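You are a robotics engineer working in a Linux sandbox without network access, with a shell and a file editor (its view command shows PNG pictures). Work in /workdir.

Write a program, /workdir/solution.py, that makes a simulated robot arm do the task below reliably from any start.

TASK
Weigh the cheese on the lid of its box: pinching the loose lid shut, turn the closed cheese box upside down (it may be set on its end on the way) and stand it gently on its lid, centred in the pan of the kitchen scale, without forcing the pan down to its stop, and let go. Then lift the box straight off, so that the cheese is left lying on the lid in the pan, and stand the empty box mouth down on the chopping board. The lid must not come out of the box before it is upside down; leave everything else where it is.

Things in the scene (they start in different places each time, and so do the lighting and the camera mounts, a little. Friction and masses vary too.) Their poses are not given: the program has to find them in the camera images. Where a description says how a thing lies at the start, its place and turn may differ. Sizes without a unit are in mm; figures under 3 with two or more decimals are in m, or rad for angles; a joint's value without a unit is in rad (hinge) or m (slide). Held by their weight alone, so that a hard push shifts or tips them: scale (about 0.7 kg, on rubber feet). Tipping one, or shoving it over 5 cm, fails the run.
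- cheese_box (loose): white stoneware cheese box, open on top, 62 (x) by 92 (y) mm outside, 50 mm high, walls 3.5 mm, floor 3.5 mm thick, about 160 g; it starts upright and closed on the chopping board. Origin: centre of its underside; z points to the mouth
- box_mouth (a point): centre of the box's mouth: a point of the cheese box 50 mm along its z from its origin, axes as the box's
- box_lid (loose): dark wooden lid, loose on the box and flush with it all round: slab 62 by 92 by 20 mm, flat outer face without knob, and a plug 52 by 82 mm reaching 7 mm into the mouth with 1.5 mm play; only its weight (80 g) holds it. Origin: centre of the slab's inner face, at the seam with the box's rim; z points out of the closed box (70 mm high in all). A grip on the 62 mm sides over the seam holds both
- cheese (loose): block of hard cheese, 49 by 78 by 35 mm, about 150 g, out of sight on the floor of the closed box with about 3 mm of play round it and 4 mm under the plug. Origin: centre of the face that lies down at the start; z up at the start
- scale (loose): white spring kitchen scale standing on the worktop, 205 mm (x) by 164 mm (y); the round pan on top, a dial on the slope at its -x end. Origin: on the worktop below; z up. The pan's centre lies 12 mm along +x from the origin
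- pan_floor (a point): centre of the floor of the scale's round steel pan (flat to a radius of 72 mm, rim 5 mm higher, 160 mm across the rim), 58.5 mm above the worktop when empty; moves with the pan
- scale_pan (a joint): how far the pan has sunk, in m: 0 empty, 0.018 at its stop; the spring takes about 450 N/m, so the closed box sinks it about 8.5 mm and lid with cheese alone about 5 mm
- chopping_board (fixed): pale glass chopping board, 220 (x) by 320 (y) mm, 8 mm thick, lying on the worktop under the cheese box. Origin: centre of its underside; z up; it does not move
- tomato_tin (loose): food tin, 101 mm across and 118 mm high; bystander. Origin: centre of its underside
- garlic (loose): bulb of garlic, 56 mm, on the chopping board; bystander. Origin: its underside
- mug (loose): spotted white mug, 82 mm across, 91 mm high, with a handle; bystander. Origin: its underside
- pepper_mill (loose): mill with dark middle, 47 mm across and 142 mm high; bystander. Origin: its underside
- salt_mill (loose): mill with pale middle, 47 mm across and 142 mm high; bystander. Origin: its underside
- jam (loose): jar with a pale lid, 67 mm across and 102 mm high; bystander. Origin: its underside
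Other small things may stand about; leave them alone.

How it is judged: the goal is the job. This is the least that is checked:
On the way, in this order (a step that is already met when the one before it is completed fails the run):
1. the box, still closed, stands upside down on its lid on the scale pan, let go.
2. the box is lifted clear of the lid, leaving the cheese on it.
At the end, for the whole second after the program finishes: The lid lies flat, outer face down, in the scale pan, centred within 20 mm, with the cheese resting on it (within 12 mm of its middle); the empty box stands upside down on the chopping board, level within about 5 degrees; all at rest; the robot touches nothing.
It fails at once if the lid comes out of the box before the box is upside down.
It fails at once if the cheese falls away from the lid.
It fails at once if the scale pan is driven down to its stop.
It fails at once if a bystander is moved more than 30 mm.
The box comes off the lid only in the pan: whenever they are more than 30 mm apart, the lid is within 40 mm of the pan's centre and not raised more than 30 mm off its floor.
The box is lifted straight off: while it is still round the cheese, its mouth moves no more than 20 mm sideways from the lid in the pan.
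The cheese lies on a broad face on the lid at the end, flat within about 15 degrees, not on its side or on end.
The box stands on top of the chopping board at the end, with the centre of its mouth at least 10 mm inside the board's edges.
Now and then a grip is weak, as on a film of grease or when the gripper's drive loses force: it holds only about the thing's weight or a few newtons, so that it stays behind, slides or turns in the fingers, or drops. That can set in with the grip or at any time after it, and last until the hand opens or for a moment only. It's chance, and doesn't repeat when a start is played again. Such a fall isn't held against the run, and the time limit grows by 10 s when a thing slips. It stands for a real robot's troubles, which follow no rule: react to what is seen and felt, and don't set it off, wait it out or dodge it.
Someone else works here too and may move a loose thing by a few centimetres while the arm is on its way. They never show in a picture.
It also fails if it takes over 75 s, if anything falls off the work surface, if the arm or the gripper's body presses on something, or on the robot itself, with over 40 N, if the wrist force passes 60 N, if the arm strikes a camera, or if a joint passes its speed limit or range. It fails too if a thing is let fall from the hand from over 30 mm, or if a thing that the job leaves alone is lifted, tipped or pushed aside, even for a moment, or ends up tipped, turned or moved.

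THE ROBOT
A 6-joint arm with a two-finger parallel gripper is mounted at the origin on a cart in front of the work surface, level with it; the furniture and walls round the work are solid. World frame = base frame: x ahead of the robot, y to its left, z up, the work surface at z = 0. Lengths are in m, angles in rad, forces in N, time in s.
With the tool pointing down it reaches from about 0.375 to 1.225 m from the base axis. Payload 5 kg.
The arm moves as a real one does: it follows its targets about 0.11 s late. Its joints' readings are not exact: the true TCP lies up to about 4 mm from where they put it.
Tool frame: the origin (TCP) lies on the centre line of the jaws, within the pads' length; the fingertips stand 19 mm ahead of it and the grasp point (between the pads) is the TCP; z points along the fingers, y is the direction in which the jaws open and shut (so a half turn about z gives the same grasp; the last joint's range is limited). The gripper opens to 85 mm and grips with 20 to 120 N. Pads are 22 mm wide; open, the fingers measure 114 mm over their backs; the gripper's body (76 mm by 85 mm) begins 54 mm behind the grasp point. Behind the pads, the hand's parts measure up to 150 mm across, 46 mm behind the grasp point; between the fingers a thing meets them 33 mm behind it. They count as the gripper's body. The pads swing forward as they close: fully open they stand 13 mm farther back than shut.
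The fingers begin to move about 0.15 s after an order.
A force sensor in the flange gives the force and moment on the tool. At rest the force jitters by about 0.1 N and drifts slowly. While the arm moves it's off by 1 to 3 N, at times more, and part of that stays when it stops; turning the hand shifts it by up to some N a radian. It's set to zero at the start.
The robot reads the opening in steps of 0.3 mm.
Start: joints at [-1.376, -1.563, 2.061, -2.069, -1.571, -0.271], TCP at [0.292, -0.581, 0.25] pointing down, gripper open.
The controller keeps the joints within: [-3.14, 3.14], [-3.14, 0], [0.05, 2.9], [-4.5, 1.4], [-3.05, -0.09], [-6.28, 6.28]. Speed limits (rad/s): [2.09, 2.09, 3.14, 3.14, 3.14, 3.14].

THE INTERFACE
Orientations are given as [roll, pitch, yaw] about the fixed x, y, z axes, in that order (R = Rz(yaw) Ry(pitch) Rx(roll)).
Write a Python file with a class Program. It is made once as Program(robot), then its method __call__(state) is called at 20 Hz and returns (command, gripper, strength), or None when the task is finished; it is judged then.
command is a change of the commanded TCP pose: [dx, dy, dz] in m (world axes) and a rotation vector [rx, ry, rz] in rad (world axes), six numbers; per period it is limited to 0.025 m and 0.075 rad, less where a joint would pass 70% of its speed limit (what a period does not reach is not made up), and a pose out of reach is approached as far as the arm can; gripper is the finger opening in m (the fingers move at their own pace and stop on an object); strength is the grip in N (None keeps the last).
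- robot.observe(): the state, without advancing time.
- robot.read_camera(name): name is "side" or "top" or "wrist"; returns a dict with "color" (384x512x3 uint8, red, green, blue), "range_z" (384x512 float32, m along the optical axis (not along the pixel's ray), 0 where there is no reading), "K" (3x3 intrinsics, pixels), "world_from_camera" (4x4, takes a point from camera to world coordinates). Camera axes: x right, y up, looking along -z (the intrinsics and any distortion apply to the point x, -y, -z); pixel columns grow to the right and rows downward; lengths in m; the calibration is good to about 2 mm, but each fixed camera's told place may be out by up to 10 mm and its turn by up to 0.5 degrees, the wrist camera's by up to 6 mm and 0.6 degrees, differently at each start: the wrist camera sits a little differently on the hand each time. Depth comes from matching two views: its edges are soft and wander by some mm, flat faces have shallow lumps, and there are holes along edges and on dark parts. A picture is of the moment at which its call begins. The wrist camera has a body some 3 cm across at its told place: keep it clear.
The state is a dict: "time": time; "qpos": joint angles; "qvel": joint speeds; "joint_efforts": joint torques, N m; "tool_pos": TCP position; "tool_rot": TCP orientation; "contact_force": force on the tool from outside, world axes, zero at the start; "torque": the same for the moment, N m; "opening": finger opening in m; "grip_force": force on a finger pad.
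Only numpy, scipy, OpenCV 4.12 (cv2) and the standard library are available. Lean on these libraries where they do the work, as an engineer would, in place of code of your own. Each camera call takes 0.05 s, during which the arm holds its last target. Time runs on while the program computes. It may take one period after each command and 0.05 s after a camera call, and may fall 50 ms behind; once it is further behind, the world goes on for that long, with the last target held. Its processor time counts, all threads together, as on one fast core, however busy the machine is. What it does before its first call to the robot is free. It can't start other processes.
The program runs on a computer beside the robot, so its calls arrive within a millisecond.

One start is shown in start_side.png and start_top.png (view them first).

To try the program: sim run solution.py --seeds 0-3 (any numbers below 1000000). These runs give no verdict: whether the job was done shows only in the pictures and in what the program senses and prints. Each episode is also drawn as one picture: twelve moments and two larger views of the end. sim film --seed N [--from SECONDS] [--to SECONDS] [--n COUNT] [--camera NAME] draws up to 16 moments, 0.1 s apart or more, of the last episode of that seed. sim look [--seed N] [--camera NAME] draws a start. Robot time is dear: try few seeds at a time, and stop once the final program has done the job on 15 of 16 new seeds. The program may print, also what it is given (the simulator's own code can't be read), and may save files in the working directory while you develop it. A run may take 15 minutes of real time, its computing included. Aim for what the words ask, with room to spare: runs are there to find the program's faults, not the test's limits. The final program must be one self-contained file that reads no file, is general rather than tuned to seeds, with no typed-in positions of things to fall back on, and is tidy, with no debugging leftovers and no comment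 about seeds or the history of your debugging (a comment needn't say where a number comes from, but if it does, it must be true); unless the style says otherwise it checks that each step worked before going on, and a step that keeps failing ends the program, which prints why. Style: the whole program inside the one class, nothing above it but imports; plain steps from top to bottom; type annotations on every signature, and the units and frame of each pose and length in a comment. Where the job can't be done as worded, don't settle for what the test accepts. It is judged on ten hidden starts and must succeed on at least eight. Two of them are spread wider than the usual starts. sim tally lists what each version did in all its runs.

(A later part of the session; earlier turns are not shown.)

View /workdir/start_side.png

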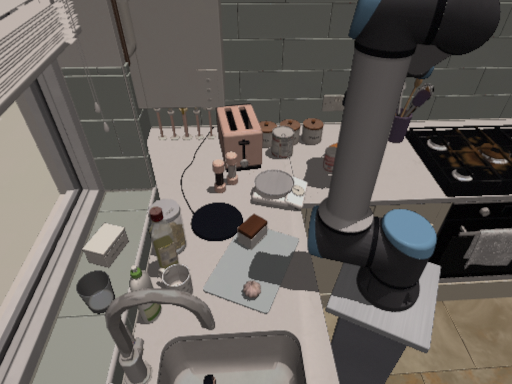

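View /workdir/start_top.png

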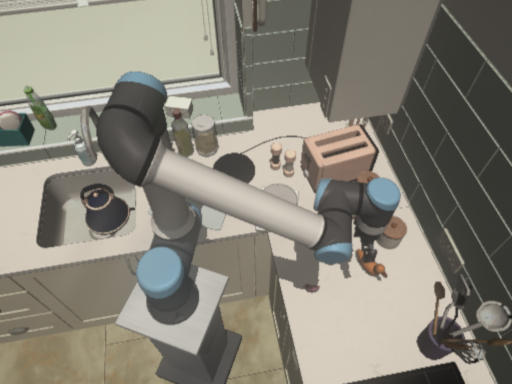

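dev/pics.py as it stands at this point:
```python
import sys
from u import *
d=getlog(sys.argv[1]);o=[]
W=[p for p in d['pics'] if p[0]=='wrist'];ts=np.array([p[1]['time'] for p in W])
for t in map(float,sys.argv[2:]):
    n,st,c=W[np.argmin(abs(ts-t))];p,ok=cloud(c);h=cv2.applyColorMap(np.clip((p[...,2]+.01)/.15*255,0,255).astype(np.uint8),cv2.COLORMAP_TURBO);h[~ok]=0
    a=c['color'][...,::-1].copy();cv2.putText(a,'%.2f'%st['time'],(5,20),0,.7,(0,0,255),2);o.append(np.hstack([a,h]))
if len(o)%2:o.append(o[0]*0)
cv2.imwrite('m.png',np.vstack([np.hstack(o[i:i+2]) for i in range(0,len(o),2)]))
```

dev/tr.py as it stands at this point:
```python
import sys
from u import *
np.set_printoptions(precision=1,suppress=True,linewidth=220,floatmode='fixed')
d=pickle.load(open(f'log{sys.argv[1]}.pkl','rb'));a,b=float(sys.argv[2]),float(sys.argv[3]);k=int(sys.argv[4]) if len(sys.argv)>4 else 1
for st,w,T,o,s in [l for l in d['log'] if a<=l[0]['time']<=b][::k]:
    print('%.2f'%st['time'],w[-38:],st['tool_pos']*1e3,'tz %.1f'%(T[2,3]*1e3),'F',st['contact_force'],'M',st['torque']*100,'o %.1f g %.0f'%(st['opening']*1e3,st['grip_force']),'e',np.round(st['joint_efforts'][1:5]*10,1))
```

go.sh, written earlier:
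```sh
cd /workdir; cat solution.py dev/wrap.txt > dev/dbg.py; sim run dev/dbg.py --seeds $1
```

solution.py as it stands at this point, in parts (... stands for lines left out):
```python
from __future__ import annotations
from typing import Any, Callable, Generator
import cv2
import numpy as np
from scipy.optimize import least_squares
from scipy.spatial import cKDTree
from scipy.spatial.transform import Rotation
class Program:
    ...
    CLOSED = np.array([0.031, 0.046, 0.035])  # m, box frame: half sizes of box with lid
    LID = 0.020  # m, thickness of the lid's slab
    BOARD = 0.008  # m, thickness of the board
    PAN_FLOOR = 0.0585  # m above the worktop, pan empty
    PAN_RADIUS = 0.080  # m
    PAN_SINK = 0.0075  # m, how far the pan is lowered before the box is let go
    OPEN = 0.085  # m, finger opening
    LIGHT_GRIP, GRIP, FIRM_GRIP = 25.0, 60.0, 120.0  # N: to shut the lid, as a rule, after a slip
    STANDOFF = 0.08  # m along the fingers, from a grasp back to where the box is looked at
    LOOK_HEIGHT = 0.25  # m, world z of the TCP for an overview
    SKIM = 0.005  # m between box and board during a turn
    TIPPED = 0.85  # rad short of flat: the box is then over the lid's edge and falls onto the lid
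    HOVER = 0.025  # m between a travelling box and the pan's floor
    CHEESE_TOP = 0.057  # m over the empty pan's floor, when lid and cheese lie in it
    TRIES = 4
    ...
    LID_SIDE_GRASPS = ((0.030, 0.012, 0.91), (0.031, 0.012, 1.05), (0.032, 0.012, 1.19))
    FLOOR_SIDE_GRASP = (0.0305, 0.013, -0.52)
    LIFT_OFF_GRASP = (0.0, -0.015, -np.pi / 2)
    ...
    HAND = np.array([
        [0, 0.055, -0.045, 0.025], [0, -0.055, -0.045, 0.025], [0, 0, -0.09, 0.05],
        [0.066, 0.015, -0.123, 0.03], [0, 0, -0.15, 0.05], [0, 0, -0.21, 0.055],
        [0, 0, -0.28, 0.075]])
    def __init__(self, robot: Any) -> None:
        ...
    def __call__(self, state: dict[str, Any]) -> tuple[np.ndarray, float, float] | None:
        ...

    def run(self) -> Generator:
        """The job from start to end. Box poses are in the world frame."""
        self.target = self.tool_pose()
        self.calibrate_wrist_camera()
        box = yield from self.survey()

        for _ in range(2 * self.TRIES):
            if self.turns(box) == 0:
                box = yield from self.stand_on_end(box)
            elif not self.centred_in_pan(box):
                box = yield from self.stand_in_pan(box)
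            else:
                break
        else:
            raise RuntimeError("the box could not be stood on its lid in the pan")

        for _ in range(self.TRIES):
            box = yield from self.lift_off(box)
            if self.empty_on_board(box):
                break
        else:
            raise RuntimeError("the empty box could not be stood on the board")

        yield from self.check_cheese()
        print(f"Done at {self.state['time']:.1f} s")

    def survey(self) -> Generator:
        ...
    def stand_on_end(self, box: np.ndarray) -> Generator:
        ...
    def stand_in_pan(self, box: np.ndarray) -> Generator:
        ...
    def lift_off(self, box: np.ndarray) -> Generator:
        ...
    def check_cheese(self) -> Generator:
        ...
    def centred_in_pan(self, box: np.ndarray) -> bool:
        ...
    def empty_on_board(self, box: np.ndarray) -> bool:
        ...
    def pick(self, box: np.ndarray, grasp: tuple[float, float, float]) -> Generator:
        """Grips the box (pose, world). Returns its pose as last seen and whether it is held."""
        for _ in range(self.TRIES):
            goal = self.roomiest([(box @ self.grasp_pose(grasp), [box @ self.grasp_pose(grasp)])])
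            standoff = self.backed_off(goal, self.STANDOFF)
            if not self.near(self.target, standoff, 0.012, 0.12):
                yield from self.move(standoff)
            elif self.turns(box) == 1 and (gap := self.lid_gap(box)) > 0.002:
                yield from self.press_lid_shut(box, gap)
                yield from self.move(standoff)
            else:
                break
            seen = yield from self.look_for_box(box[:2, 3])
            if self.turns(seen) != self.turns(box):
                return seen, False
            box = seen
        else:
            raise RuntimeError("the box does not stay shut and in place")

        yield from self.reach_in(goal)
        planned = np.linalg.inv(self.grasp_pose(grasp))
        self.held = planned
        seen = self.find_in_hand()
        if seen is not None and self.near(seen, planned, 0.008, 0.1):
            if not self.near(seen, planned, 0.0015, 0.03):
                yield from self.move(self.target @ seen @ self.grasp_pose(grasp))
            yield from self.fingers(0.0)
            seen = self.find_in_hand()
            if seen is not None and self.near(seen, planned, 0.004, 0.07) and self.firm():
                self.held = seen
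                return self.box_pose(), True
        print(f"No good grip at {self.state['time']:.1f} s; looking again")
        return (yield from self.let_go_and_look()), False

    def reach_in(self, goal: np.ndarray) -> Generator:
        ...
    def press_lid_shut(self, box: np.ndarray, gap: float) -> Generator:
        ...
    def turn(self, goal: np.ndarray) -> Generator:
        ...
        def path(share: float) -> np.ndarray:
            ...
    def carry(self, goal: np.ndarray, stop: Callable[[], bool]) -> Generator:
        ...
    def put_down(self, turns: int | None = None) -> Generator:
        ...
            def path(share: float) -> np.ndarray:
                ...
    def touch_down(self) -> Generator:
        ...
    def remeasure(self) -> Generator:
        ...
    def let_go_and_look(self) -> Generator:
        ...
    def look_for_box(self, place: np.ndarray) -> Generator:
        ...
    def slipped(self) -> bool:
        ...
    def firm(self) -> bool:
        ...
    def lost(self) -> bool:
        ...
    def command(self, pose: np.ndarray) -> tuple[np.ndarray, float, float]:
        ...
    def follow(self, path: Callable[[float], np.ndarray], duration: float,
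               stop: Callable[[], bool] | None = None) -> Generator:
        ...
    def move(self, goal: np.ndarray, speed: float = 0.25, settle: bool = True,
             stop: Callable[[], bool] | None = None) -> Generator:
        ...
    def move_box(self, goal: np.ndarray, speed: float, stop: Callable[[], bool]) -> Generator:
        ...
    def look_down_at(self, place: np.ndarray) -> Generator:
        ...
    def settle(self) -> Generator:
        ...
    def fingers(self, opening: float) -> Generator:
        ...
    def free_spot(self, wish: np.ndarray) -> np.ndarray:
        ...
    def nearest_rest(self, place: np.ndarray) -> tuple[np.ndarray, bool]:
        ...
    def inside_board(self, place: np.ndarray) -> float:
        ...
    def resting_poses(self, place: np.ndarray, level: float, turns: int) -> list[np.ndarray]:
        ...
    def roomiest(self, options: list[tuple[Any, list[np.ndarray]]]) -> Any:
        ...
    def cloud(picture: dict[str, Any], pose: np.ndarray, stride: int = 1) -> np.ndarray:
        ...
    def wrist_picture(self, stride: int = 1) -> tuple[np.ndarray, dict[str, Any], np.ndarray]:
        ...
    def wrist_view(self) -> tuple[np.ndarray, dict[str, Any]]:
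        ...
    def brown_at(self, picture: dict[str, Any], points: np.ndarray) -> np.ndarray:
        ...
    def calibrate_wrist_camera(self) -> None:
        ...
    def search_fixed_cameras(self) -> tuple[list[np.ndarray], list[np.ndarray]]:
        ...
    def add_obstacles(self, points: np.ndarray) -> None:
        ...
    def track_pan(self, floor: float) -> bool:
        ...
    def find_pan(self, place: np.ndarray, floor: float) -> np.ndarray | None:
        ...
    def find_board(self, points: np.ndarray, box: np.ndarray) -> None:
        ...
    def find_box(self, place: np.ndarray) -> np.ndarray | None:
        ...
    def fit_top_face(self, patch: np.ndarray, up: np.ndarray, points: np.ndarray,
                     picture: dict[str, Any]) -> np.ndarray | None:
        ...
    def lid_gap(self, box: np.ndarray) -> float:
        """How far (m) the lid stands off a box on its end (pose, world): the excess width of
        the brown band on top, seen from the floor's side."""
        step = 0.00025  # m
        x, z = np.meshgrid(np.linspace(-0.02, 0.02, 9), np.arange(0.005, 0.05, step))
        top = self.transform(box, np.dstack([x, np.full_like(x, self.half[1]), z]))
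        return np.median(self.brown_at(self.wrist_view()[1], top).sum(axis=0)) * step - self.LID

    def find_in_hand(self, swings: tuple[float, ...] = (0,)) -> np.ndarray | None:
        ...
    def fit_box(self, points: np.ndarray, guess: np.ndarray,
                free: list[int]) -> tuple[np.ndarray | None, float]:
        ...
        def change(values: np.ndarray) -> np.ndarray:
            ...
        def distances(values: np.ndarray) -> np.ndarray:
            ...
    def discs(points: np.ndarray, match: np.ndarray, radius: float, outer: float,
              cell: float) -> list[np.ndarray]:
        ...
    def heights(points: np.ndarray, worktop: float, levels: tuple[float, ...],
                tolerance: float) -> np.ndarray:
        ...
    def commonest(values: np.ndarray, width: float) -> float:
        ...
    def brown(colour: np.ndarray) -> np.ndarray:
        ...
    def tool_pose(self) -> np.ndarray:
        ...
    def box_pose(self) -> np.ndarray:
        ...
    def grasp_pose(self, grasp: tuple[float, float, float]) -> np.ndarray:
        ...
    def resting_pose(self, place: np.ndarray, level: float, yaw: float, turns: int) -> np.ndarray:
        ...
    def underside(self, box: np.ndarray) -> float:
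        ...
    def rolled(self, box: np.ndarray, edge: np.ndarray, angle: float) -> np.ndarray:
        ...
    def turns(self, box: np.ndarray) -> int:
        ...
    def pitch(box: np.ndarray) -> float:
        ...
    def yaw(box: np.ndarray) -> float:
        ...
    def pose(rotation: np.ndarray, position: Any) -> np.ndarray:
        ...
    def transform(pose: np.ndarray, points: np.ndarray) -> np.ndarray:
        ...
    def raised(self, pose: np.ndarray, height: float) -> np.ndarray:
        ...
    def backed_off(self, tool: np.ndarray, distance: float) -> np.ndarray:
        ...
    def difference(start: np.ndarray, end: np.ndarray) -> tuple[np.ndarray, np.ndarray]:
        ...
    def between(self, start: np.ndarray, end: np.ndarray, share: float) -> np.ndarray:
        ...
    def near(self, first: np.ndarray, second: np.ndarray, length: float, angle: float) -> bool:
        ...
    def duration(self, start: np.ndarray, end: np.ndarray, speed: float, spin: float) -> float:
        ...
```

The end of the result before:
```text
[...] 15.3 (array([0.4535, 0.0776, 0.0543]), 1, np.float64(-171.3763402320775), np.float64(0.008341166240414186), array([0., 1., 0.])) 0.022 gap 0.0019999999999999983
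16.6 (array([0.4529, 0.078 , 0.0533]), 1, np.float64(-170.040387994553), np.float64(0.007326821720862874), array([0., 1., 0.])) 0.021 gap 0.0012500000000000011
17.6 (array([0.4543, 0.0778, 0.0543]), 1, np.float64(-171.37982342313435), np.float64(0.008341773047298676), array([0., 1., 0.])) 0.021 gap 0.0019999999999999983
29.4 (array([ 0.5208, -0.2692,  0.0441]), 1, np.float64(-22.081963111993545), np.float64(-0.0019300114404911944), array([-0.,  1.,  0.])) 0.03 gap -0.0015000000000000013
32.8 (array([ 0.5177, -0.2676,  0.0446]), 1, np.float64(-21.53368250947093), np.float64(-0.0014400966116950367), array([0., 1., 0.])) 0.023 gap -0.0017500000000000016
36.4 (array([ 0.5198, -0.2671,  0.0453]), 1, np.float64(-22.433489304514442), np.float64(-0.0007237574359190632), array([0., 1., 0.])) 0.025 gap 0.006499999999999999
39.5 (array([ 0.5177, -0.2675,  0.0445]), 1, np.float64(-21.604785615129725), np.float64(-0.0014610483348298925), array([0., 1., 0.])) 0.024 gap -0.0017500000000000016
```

```bash
cd /workdir; python3 - <<'E'
s=open('solution.py').read()
def rep(a,b):
    global s
    assert a in s,a
    s=s.replace(a,b)
rep('''        return np.median(self.brown_at(self.wrist_view()[1], top).sum(axis=0)) * step - self.LID
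''','''        band = np.median(self.brown_at(self.wrist_view()[1], top).sum(axis=0)) * step
        return band + 0.002 - self.LID  # the picture's blur takes about 1 mm off each edge
''')
rep('''        for _ in range(self.TRIES):
            goal = self.roomiest([(box''','''        for _ in range(2 * self.TRIES):
            goal = self.roomiest([(box''')
open('solution.py','w').write(s)
E
sh dev/go.sh 0-1
```

```text
seed 0: ran (34.93 s, 0.07 s of it while the program computed)
  peaks (forces smoothed over 0.04 s; joint_speed as a share of its limit): {'wrist_N': 11.8, 'joint_speed': 0.49}
  printed:
    1.7 pan [ 0.5244 -0.2175]
    3.1 box ([0.4832, 0.0726, 0.0424], 0, -176.4, 'under 0.0074', [0.0, 0.0, 1.0])
    4.2 box ([0.4846, 0.0722, 0.0439], 0, -175.3, 'under 0.0089', [0.0, 0.0, 1.0])
    5.6 hand (array([0.7, 0. , 0.2]), -0.1) open 0.0849 grip 0 pitch -0 under 0.0083
    6.1 hand (array([0., 0., 1.]), -0.2) open 0.0615 grip 64 pitch -0 under 0.0080
    9.1 hand (array([-0.3,  0. , -0.1]), -0.4) open 0.0612 grip 67 pitch 90 under 0.0120
    9.6 hand (array([ 0.1,  0. , -0. ]), 0.1) open 0.0612 grip 67 pitch 90 under 0.0090
    11.6 box ([0.4509, 0.0176, 0.0525], 1, -170.7, 'under 0.0065', [-0.0, 1.0, 0.0])
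    13.4 box ([0.4509, 0.0193, 0.0544], 1, -171.4, 'under 0.0084', [-0.0, 1.0, 0.0])
    13.4 gap -0.5
    14.8 hand (array([0.5, 0. , 0.1]), -0.2) open 0.0849 grip 0 pitch 90 under 0.0078
    15.2 hand (array([0.5, 0. , 0.4]), -0.2) open 0.0612 grip 65 pitch 90 under 0.0076
    17.2 pan [ 0.5239 -0.2178]
    18.7 hand (array([-0.2,  0. ,  0.1]), -0.4) open 0.0612 grip 66 pitch 131 under 0.0628
    20.9 hand (array([-0.1,  0. , -0. ]), -0.0) open 0.0612 grip 66 pitch 180 under 0.0504
    22.4 box ([0.5251, -0.2167, 0.0829], 2, -171.0, 'under 0.0479', [0.0, 0.0, -1.0])
    22.4 pan [ 0.5247 -0.2224]
    23.9 box ([0.5238, -0.215, 0.0847], 2, -171.3, 'under 0.0497', [0.0, 0.0, -1.0])
    25.3 hand (array([0.7, 0. , 0.3]), -0.2) open 0.0849 grip 0 pitch 180 under 0.0492
    25.8 hand (array([0.5, 0. , 0.5]), -0.2) open 0.0612 grip 65 pitch 180 under 0.0491
    29.0 hand (array([-0.2,  0. , -0.1]), -0.2) open 0.0612 grip 65 pitch 180 under 0.0223
    29.8 hand (array([ 0.2,  0. , -0. ]), 0.1) open 0.0612 grip 65 pitch -180 under 0.0089
    31.7 box ([0.4525, 0.0168, 0.0322], 2, -170.4, 'under 0.0072', [0.0, 0.0, -1.0])
    Done at 33.5 s
    log 2
seed 1: ran (36.15 s, 0.05 s of it while the program computed)
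  peaks (forces smoothed over 0.04 s; joint_speed as a share of its limit): {'wrist_N': 12.12, 'joint_speed': 0.53}
  printed:
    1.4 pan [ 0.499  -0.2952]
    3.0 box ([0.4604, 0.0693, 0.0433], 0, -178.9, 'under 0.0083', [0.0, 0.0, 1.0])
    4.1 box ([0.4618, 0.0685, 0.0444], 0, -179.5, 'under 0.0094', [0.0, 0.0, 1.0])
    5.5 hand (array([0.8, 0. , 0.3]), -0.0) open 0.0849 grip 0 pitch -0 under 0.0087
    6.0 hand (array([0.6, 0. , 0.7]), -0.0) open 0.0615 grip 64 pitch -0 under 0.0085
    8.9 hand (array([-0.2,  0. , -0.1]), -0.4) open 0.0612 grip 67 pitch 90 under 0.0129
    9.5 hand (array([0. , 0. , 0.1]), 0.1) open 0.0612 grip 67 pitch 90 under 0.0097
    11.5 box ([0.4617, 0.0536, 0.0534], 1, -175.4, 'under 0.0074', [0.0, 1.0, 0.0])
    13.4 box ([0.463, 0.0546, 0.0549], 1, -175.8, 'under 0.0089', [0.0, 1.0, 0.0])
    13.4 gap -0.7
    14.8 hand (array([0.6, 0. , 0.3]), -0.2) open 0.0849 grip 0 pitch 90 under 0.0083
    15.3 hand (array([0.6, 0. , 0.6]), -0.2) open 0.0612 grip 65 pitch 90 under 0.0080
    17.9 pan [ 0.4981 -0.2936]
    19.3 hand (array([-0.2,  0. ,  0.1]), -0.3) open 0.0612 grip 66 pitch 131 under 0.0637
    21.6 hand (array([-0. ,  0. , -0.1]), -0.0) open 0.0612 grip 66 pitch 180 under 0.0513
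    23.1 box ([0.498, -0.2924, 0.0832], 2, -175.5, 'under 0.0482', [0.0, 0.0, -1.0])
    23.1 pan [ 0.4993 -0.2998]
    24.6 box ([0.4979, -0.291, 0.0854], 2, -175.3, 'under 0.0504', [0.0, 0.0, -1.0])
    25.9 hand (array([0.8, 0. , 0.3]), -0.1) open 0.0849 grip 0 pitch 180 under 0.0500
    26.4 hand (array([0.8, 0. , 0.6]), -0.1) open 0.0612 grip 65 pitch 180 under 0.0497
    27.1 hand (array([-0.2,  0. ,  2.9]), -0.4) open 0.0612 grip 73 pitch 179 under 0.1129
    27.2 hand (array([-0.3,  0. ,  2.9]), -0.4) open 0.0612 grip 73 pitch 179 under 0.1250
    27.4 hand (array([-0.2,  0. ,  2.9]), -0.4) open 0.0612 grip 73 pitch 179 under 0.1305
    30.1 hand (array([-0.3,  0. ,  2.9]), -0.5) open 0.0612 grip 73 pitch 179 under 0.0200
    30.8 hand (array([0.4, 0. , 0.1]), 0.1) open 0.0612 grip 73 pitch -180 under 0.0096
    32.8 box ([0.4624, 0.0533, 0.0329], 2, -174.8, 'under 0.0079', [0.0, 0.0, -1.0])
    Done at 34.8 s
    log 3
seed 0 drawn, picture: /workdir/pics/film_12_0.png
seed 1 drawn, picture: /workdir/pics/film_12_1.png
2 run
```

View /workdir/pics/film_12_1.png

```bash
cd /workdir/dev; python3 pics.py 3 17.9 19.3 21.6 23.1 27.4 34.8; python3 tr.py 3 19.2 22.3 2; python3 tr.py 3 26.3 27.6
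```

View /workdir/dev/m.png

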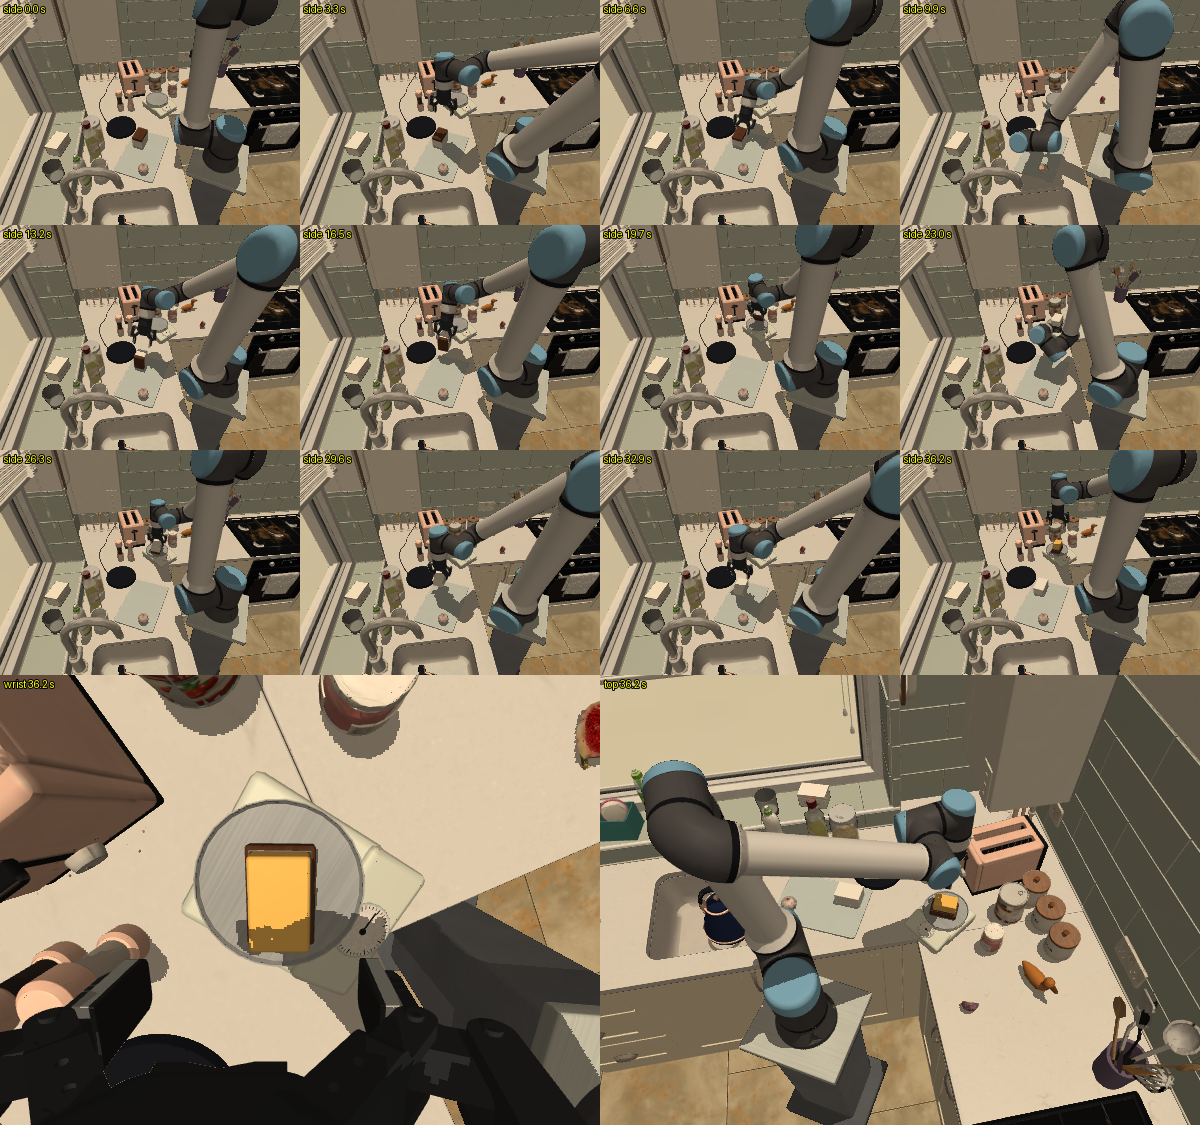

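```text
19.20 stand_in_pan/put_down/remeasure/settle [ 498.8 -304.4  135.8] tz 136.2 F [-2.6  0.3 -2.0] M [74.3  7.6 -4.1] o 61.2 g 66 e [-381.3 -363.5  -49.4   -4.0]
19.30 d_in_pan/put_down/move_box/move/follow [ 498.9 -304.5  135.8] tz 133.6 F [-2.6  0.2 -2.2] M [74.2  8.1 -3.9] o 61.2 g 66 e [-379.4 -361.1  -50.8   -4.8]
19.45 d_in_pan/put_down/move_box/move/follow [ 498.9 -304.7  134.9] tz 129.5 F [-2.3 -0.5 -1.2] M [70.6  7.2 -3.7] o 61.2 g 66 e [-332.9 -343.9  -53.1   -4.8]
19.55 d_in_pan/put_down/move_box/move/follow [ 498.9 -304.9  131.3] tz 128.4 F [-2.4  0.2 -2.7] M [75.4  8.1 -4.4] o 61.2 g 66 e [-403.0 -362.6  -49.6   -5.1]
19.65 stand_in_pan/put_down/follow [ 498.9 -304.9  128.8] tz 128.0 F [-2.7  0.5 -0.7] M [71.7  8.1 -4.8] o 61.2 g 66 e [-409.1 -350.6  -49.5   -6.6]
19.75 stand_in_pan/put_down/follow [ 499.0 -304.8  128.1] tz 127.0 F [-2.8 -0.5 -0.7] M [66.7  8.4 -4.7] o 61.2 g 66 e [-384.9 -324.6  -58.8  -10.5]
19.85 stand_in_pan/put_down/follow [ 498.9 -303.7  127.3] tz 125.2 F [-2.6 -0.3 -0.8] M [70.6  9.8 -4.7] o 61.2 g 66 e [-369.9 -320.2  -59.8  -11.3]
19.95 stand_in_pan/put_down/follow [ 498.7 -301.5  125.9] tz 122.8 F [-2.6  0.2 -0.4] M [76.9 12.9 -6.8] o 61.2 g 66 e [-354.3 -317.8  -59.1  -11.0]
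20.05 stand_in_pan/put_down/follow [ 498.5 -298.4  123.8] tz 119.7 F [-3.6  0.6 -0.2] M [86.1 18.1 -8.7] o 61.2 g 66 e [-337.1 -316.0  -58.0  -10.7]
20.15 stand_in_pan/put_down/follow [ 498.2 -294.7  121.0] tz 116.0 F [-3.6  0.9  0.8] M [96.2 19.8 -9.2] o 61.2 g 66 e [-319.7 -310.5  -56.8  -10.7]
20.25 stand_in_pan/put_down/follow [ 497.9 -290.5  117.6] tz 111.6 F [-2.3  2.1  0.8] M [111.8  21.4 -11.2] o 61.2 g 66 e [-311.8 -302.2  -55.5  -10.8]
20.35 stand_in_pan/put_down/follow [ 497.6 -286.3  113.5] tz 106.8 F [-2.5  1.9  1.0] M [126.3  22.1 -12.6] o 61.2 g 66 e [-312.3 -290.2  -54.2  -10.8]
20.45 stand_in_pan/put_down/follow [ 497.3 -282.0  108.9] tz 101.5 F [-1.9  3.3 -0.1] M [140.0  24.5 -14.1] o 61.2 g 66 e [-326.0 -273.7  -52.6  -10.5]
20.55 stand_in_pan/put_down/follow [ 497.1 -278.0  103.9] tz 96.2 F [-3.3  3.1  1.9] M [151.4  25.4 -14.7] o 61.2 g 66 e [-355.1 -252.1  -50.2   -9.7]
20.65 stand_in_pan/put_down/follow [ 496.8 -274.3   98.6] tz 90.8 F [-3.4  3.8  1.3] M [157.6  23.0 -13.2] o 61.2 g 66 e [-399.8 -224.9  -47.2   -8.8]
20.75 stand_in_pan/put_down/follow [ 496.6 -271.1   93.4] tz 85.8 F [-3.0  4.3  1.2] M [164.3  14.1  -4.7] o 61.2 g 66 e [-455.9 -192.4  -43.0   -8.5]
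20.85 stand_in_pan/put_down/follow [ 496.5 -268.5   88.3] tz 81.3 F [-3.0  4.5  1.8] M [173.9  12.0   1.2] o 61.2 g 66 e [-519.1 -157.5  -39.2   -7.8]
20.95 stand_in_pan/put_down/follow [ 496.2 -266.3   83.5] tz 77.5 F [-2.9  4.9  1.4] M [179.9  13.9   1.2] o 61.2 g 66 e [-583.0 -129.4  -35.4   -7.0]
21.05 stand_in_pan/put_down/follow [ 495.9 -264.7   79.4] tz 74.8 F [-2.6  6.0  2.1] M [184.3  14.9   2.5] o 61.2 g 66 e [-641.1 -100.1  -31.4   -6.0]
21.15 stand_in_pan/put_down/follow [ 495.7 -263.5   76.1] tz 73.3 F [-2.5  6.6  0.9] M [186.2  15.6   3.8] o 61.2 g 66 e [-689.0  -75.8  -27.6   -5.4]
21.25 stand_in_pan/put_down/follow [ 495.6 -262.8   73.9] tz 73.1 F [-2.6  6.5  1.6] M [183.3  15.7   5.5] o 61.2 g 66 e [-725.0  -58.8  -24.3   -4.5]
21.35 stand_in_pan/put_down/remeasure/settle [ 495.5 -262.5   73.0] tz 73.1 F [-3.0  6.8  2.8] M [186.6  18.3   3.0] o 61.2 g 66 e [-659.4  -53.9  -33.2   -9.1]
21.45 stand_in_pan/put_down/remeasure/settle [ 495.5 -262.4   72.9] tz 73.1 F [-2.8  6.5  3.0] M [191.8  18.3   2.6] o 61.2 g 66 e [-599.2  -55.3  -40.7  -13.1]
21.55 stand_in_pan/let_go_and_look/fingers [ 495.5 -262.4   72.9] tz 73.1 F [-2.7  7.2  3.2] M [195.9  17.8   2.7] o 61.2 g 66 e [-586.9  -56.4  -42.1  -14.0]
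21.70 stand_in_pan/let_go_and_look/fingers [ 495.5 -262.4   73.0] tz 73.1 F [-2.7  6.8  3.1] M [198.2  18.4   1.8] o 61.2 g 66 e [-585.1  -56.9  -42.7  -14.4]
21.80 stand_in_pan/let_go_and_look/fingers [ 495.5 -262.4   73.0] tz 73.1 F [-3.1  7.3  4.2] M [165.1  13.9  -6.6] o 66.9 g 0 e [-579.0  -55.8  -39.1  -11.4]
21.90 stand_in_pan/let_go_and_look/fingers [ 495.5 -262.4   73.1] tz 73.1 F [-2.7  7.5  4.1] M [164.0  13.4  -5.5] o 80.5 g 0 e [-578.8  -55.9  -39.6  -11.6]
22.00 stand_in_pan/let_go_and_look/fingers [ 495.5 -262.4   73.1] tz 73.1 F [-2.9  7.0  4.3] M [164.0  13.1  -6.1] o 84.9 g 0 e [-578.8  -55.9  -39.5  -11.6]
22.10 and_in_pan/let_go_and_look/move/follow [ 495.5 -262.4   73.1] tz 75.4 F [-2.9  7.0  3.9] M [165.1  13.4  -6.4] o 84.9 g 0 e [-609.4  -50.4  -36.7  -13.2]
22.20 and_in_pan/let_go_and_look/move/follow [ 495.2 -260.3   74.2] tz 81.5 F [-2.9  5.7  3.4] M [166.3  13.3  -6.7] o 84.9 g 0 e [-684.2  -38.7  -29.5  -16.4]
22.30 and_in_pan/let_go_and_look/move/follow [ 494.7 -252.8   78.4] tz 89.7 F [-2.2  6.1  3.1] M [165.1  13.1  -6.8] o 84.9 g 0 e [-662.3  -46.7  -30.1  -15.5]
26.30 lift_off/pick/fingers [ 497.9 -291.0  100.4] tz 100.4 F [-2.3 -0.9  0.6] M [-1.2  2.4 -3.0] o 65.8 g 0 e [-397.9 -328.2  -41.3    0.0]
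26.35 lift_off/pick/fingers [ 498.1 -291.2  100.6] tz 100.4 F [-1.7 -1.2  2.8] M [ 7.6  1.9 -3.7] o 61.2 g 65 e [-298.5 -262.6  -30.1   -0.3]
26.40 lift_off/pick/fingers [ 498.1 -291.2  100.7] tz 100.4 F [-2.0 -0.5  4.0] M [ 6.3  3.6 -3.8] o 61.2 g 65 e [-378.6 -309.4  -37.1   -0.6]
26.45 lift_off/move_box/move/follow [ 498.1 -291.2  100.7] tz 102.5 F [-2.5 -0.8  4.2] M [ 5.9  3.2 -2.7] o 61.2 g 65 e [-377.2 -310.1  -37.3   -0.5]
26.55 lift_off/move_box/move/follow [ 498.1 -291.2  100.7] tz 105.0 F [-2.1 -1.5 -0.1] M [-6.1 -9.5 -3.6] o 61.2 g 65 e [-434.4 -324.4  -34.3   -0.8]
26.60 lift_off/move_box/move/follow [ 497.9 -291.0  101.3] tz 112.1 F [-2.4 -0.5 -2.2] M [-0.9  1.6 -3.1] o 61.2 g 65 e [-457.0 -352.9  -39.7   -0.1]
26.70 lift_off/move_box/move/follow [ 497.8 -290.9  104.2] tz 116.5 F [-2.7 -1.3 -3.2] M [-6.1 -0.8 -4.0] o 61.2 g 65 e [-523.6 -367.8  -31.7   -0.2]
26.75 lift_off/move_box/move/follow [ 497.7 -290.8  107.1] tz 126.4 F [-3.2 -1.4 -2.9] M [-4.8  3.4 -4.0] o 61.2 g 65 e [-463.3 -367.5  -41.1    0.5]
26.85 lift_off/move_box/move/follow [ 497.9 -291.0  114.6] tz 131.6 F [-3.0 -1.2 -3.0] M [-3.4 -0.7 -3.6] o 61.2 g 65 e [-514.6 -373.4  -29.2   -0.2]
26.90 lift_off/move_box/move/follow [ 497.7 -290.8  119.2] tz 142.0 F [-3.3 -0.3 -1.0] M [ 0.5  5.1 -3.8] o 61.2 g 66 e [-437.0 -377.4  -43.8    0.1]
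27.00 lift_off/move_box/move/follow [ 498.0 -291.1  129.1] tz 146.9 F [-1.9 -1.2 -2.0] M [-4.0 -1.3 -3.1] o 61.7 g 17 e [-478.3 -377.5  -29.9   -0.1]
27.05 lift_off/move_box/move/follow [ 497.8 -290.9  134.2] tz 155.5 F [-2.7 -0.5 -4.2] M [-11.2  -0.7  -4.3] o 61.2 g 73 e [-402.1 -381.6  -45.8    0.1]
27.15 lift_off/move_box/move/follow [ 498.0 -291.1  144.4] tz 159.0 F [-2.1 -2.1 -2.5] M [-3.0 -1.7 -2.8] o 61.2 g 73 e [-425.9 -377.1  -33.5   -0.2]
27.20 lift_off/move_box/move/follow [ 497.8 -290.9  148.9] tz 163.6 F [-2.3 -0.9 -1.8] M [ 4.3  4.3 -3.5] o 61.2 g 73 e [-366.2 -382.4  -47.4    0.0]
27.30 lift_off/move_box/move/follow [ 498.0 -291.1  156.9] tz 164.5 F [-2.3 -1.2 -1.8] M [-1.5 -0.5 -3.2] o 61.2 g 73 e [-361.8 -368.6  -39.7   -0.2]
27.35 lift_off/move_box/move/follow [ 497.9 -291.0  159.7] tz 164.6 F [-2.8 -1.1 -1.1] M [ 3.1  4.1 -3.1] o 61.2 g 73 e [-328.1 -372.1  -48.1   -0.0]
27.45 lift_off/carry/move_box/move/follow [ 498.0 -291.0  163.6] tz 164.6 F [-2.1 -0.7 -2.2] M [ 0.5  1.2 -3.2] o 61.2 g 73 e [-318.6 -363.0  -45.4   -0.1]
27.50 lift_off/carry/move_box/move/follow [ 497.9 -291.0  164.1] tz 164.6 F [-2.7 -1.4 -1.6] M [-2.2  1.8 -4.1] o 61.2 g 73 e [-351.6 -368.0  -44.4    0.1]
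27.55 lift_off/carry/move_box/move/follow [ 497.9 -290.6  164.4] tz 164.6 F [-2.1 -2.1 -1.9] M [-8.9  1.6 -3.6] o 61.2 g 73 e [-384.4 -362.7  -43.0    0.5]
27.60 lift_off/carry/move_box/move/follow [ 497.7 -289.3  164.5] tz 164.5 F [-1.8 -2.1 -1.8] M [-12.9   0.8  -3.5] o 61.2 g 73 e [-401.6 -357.7  -42.6    0.7]
```

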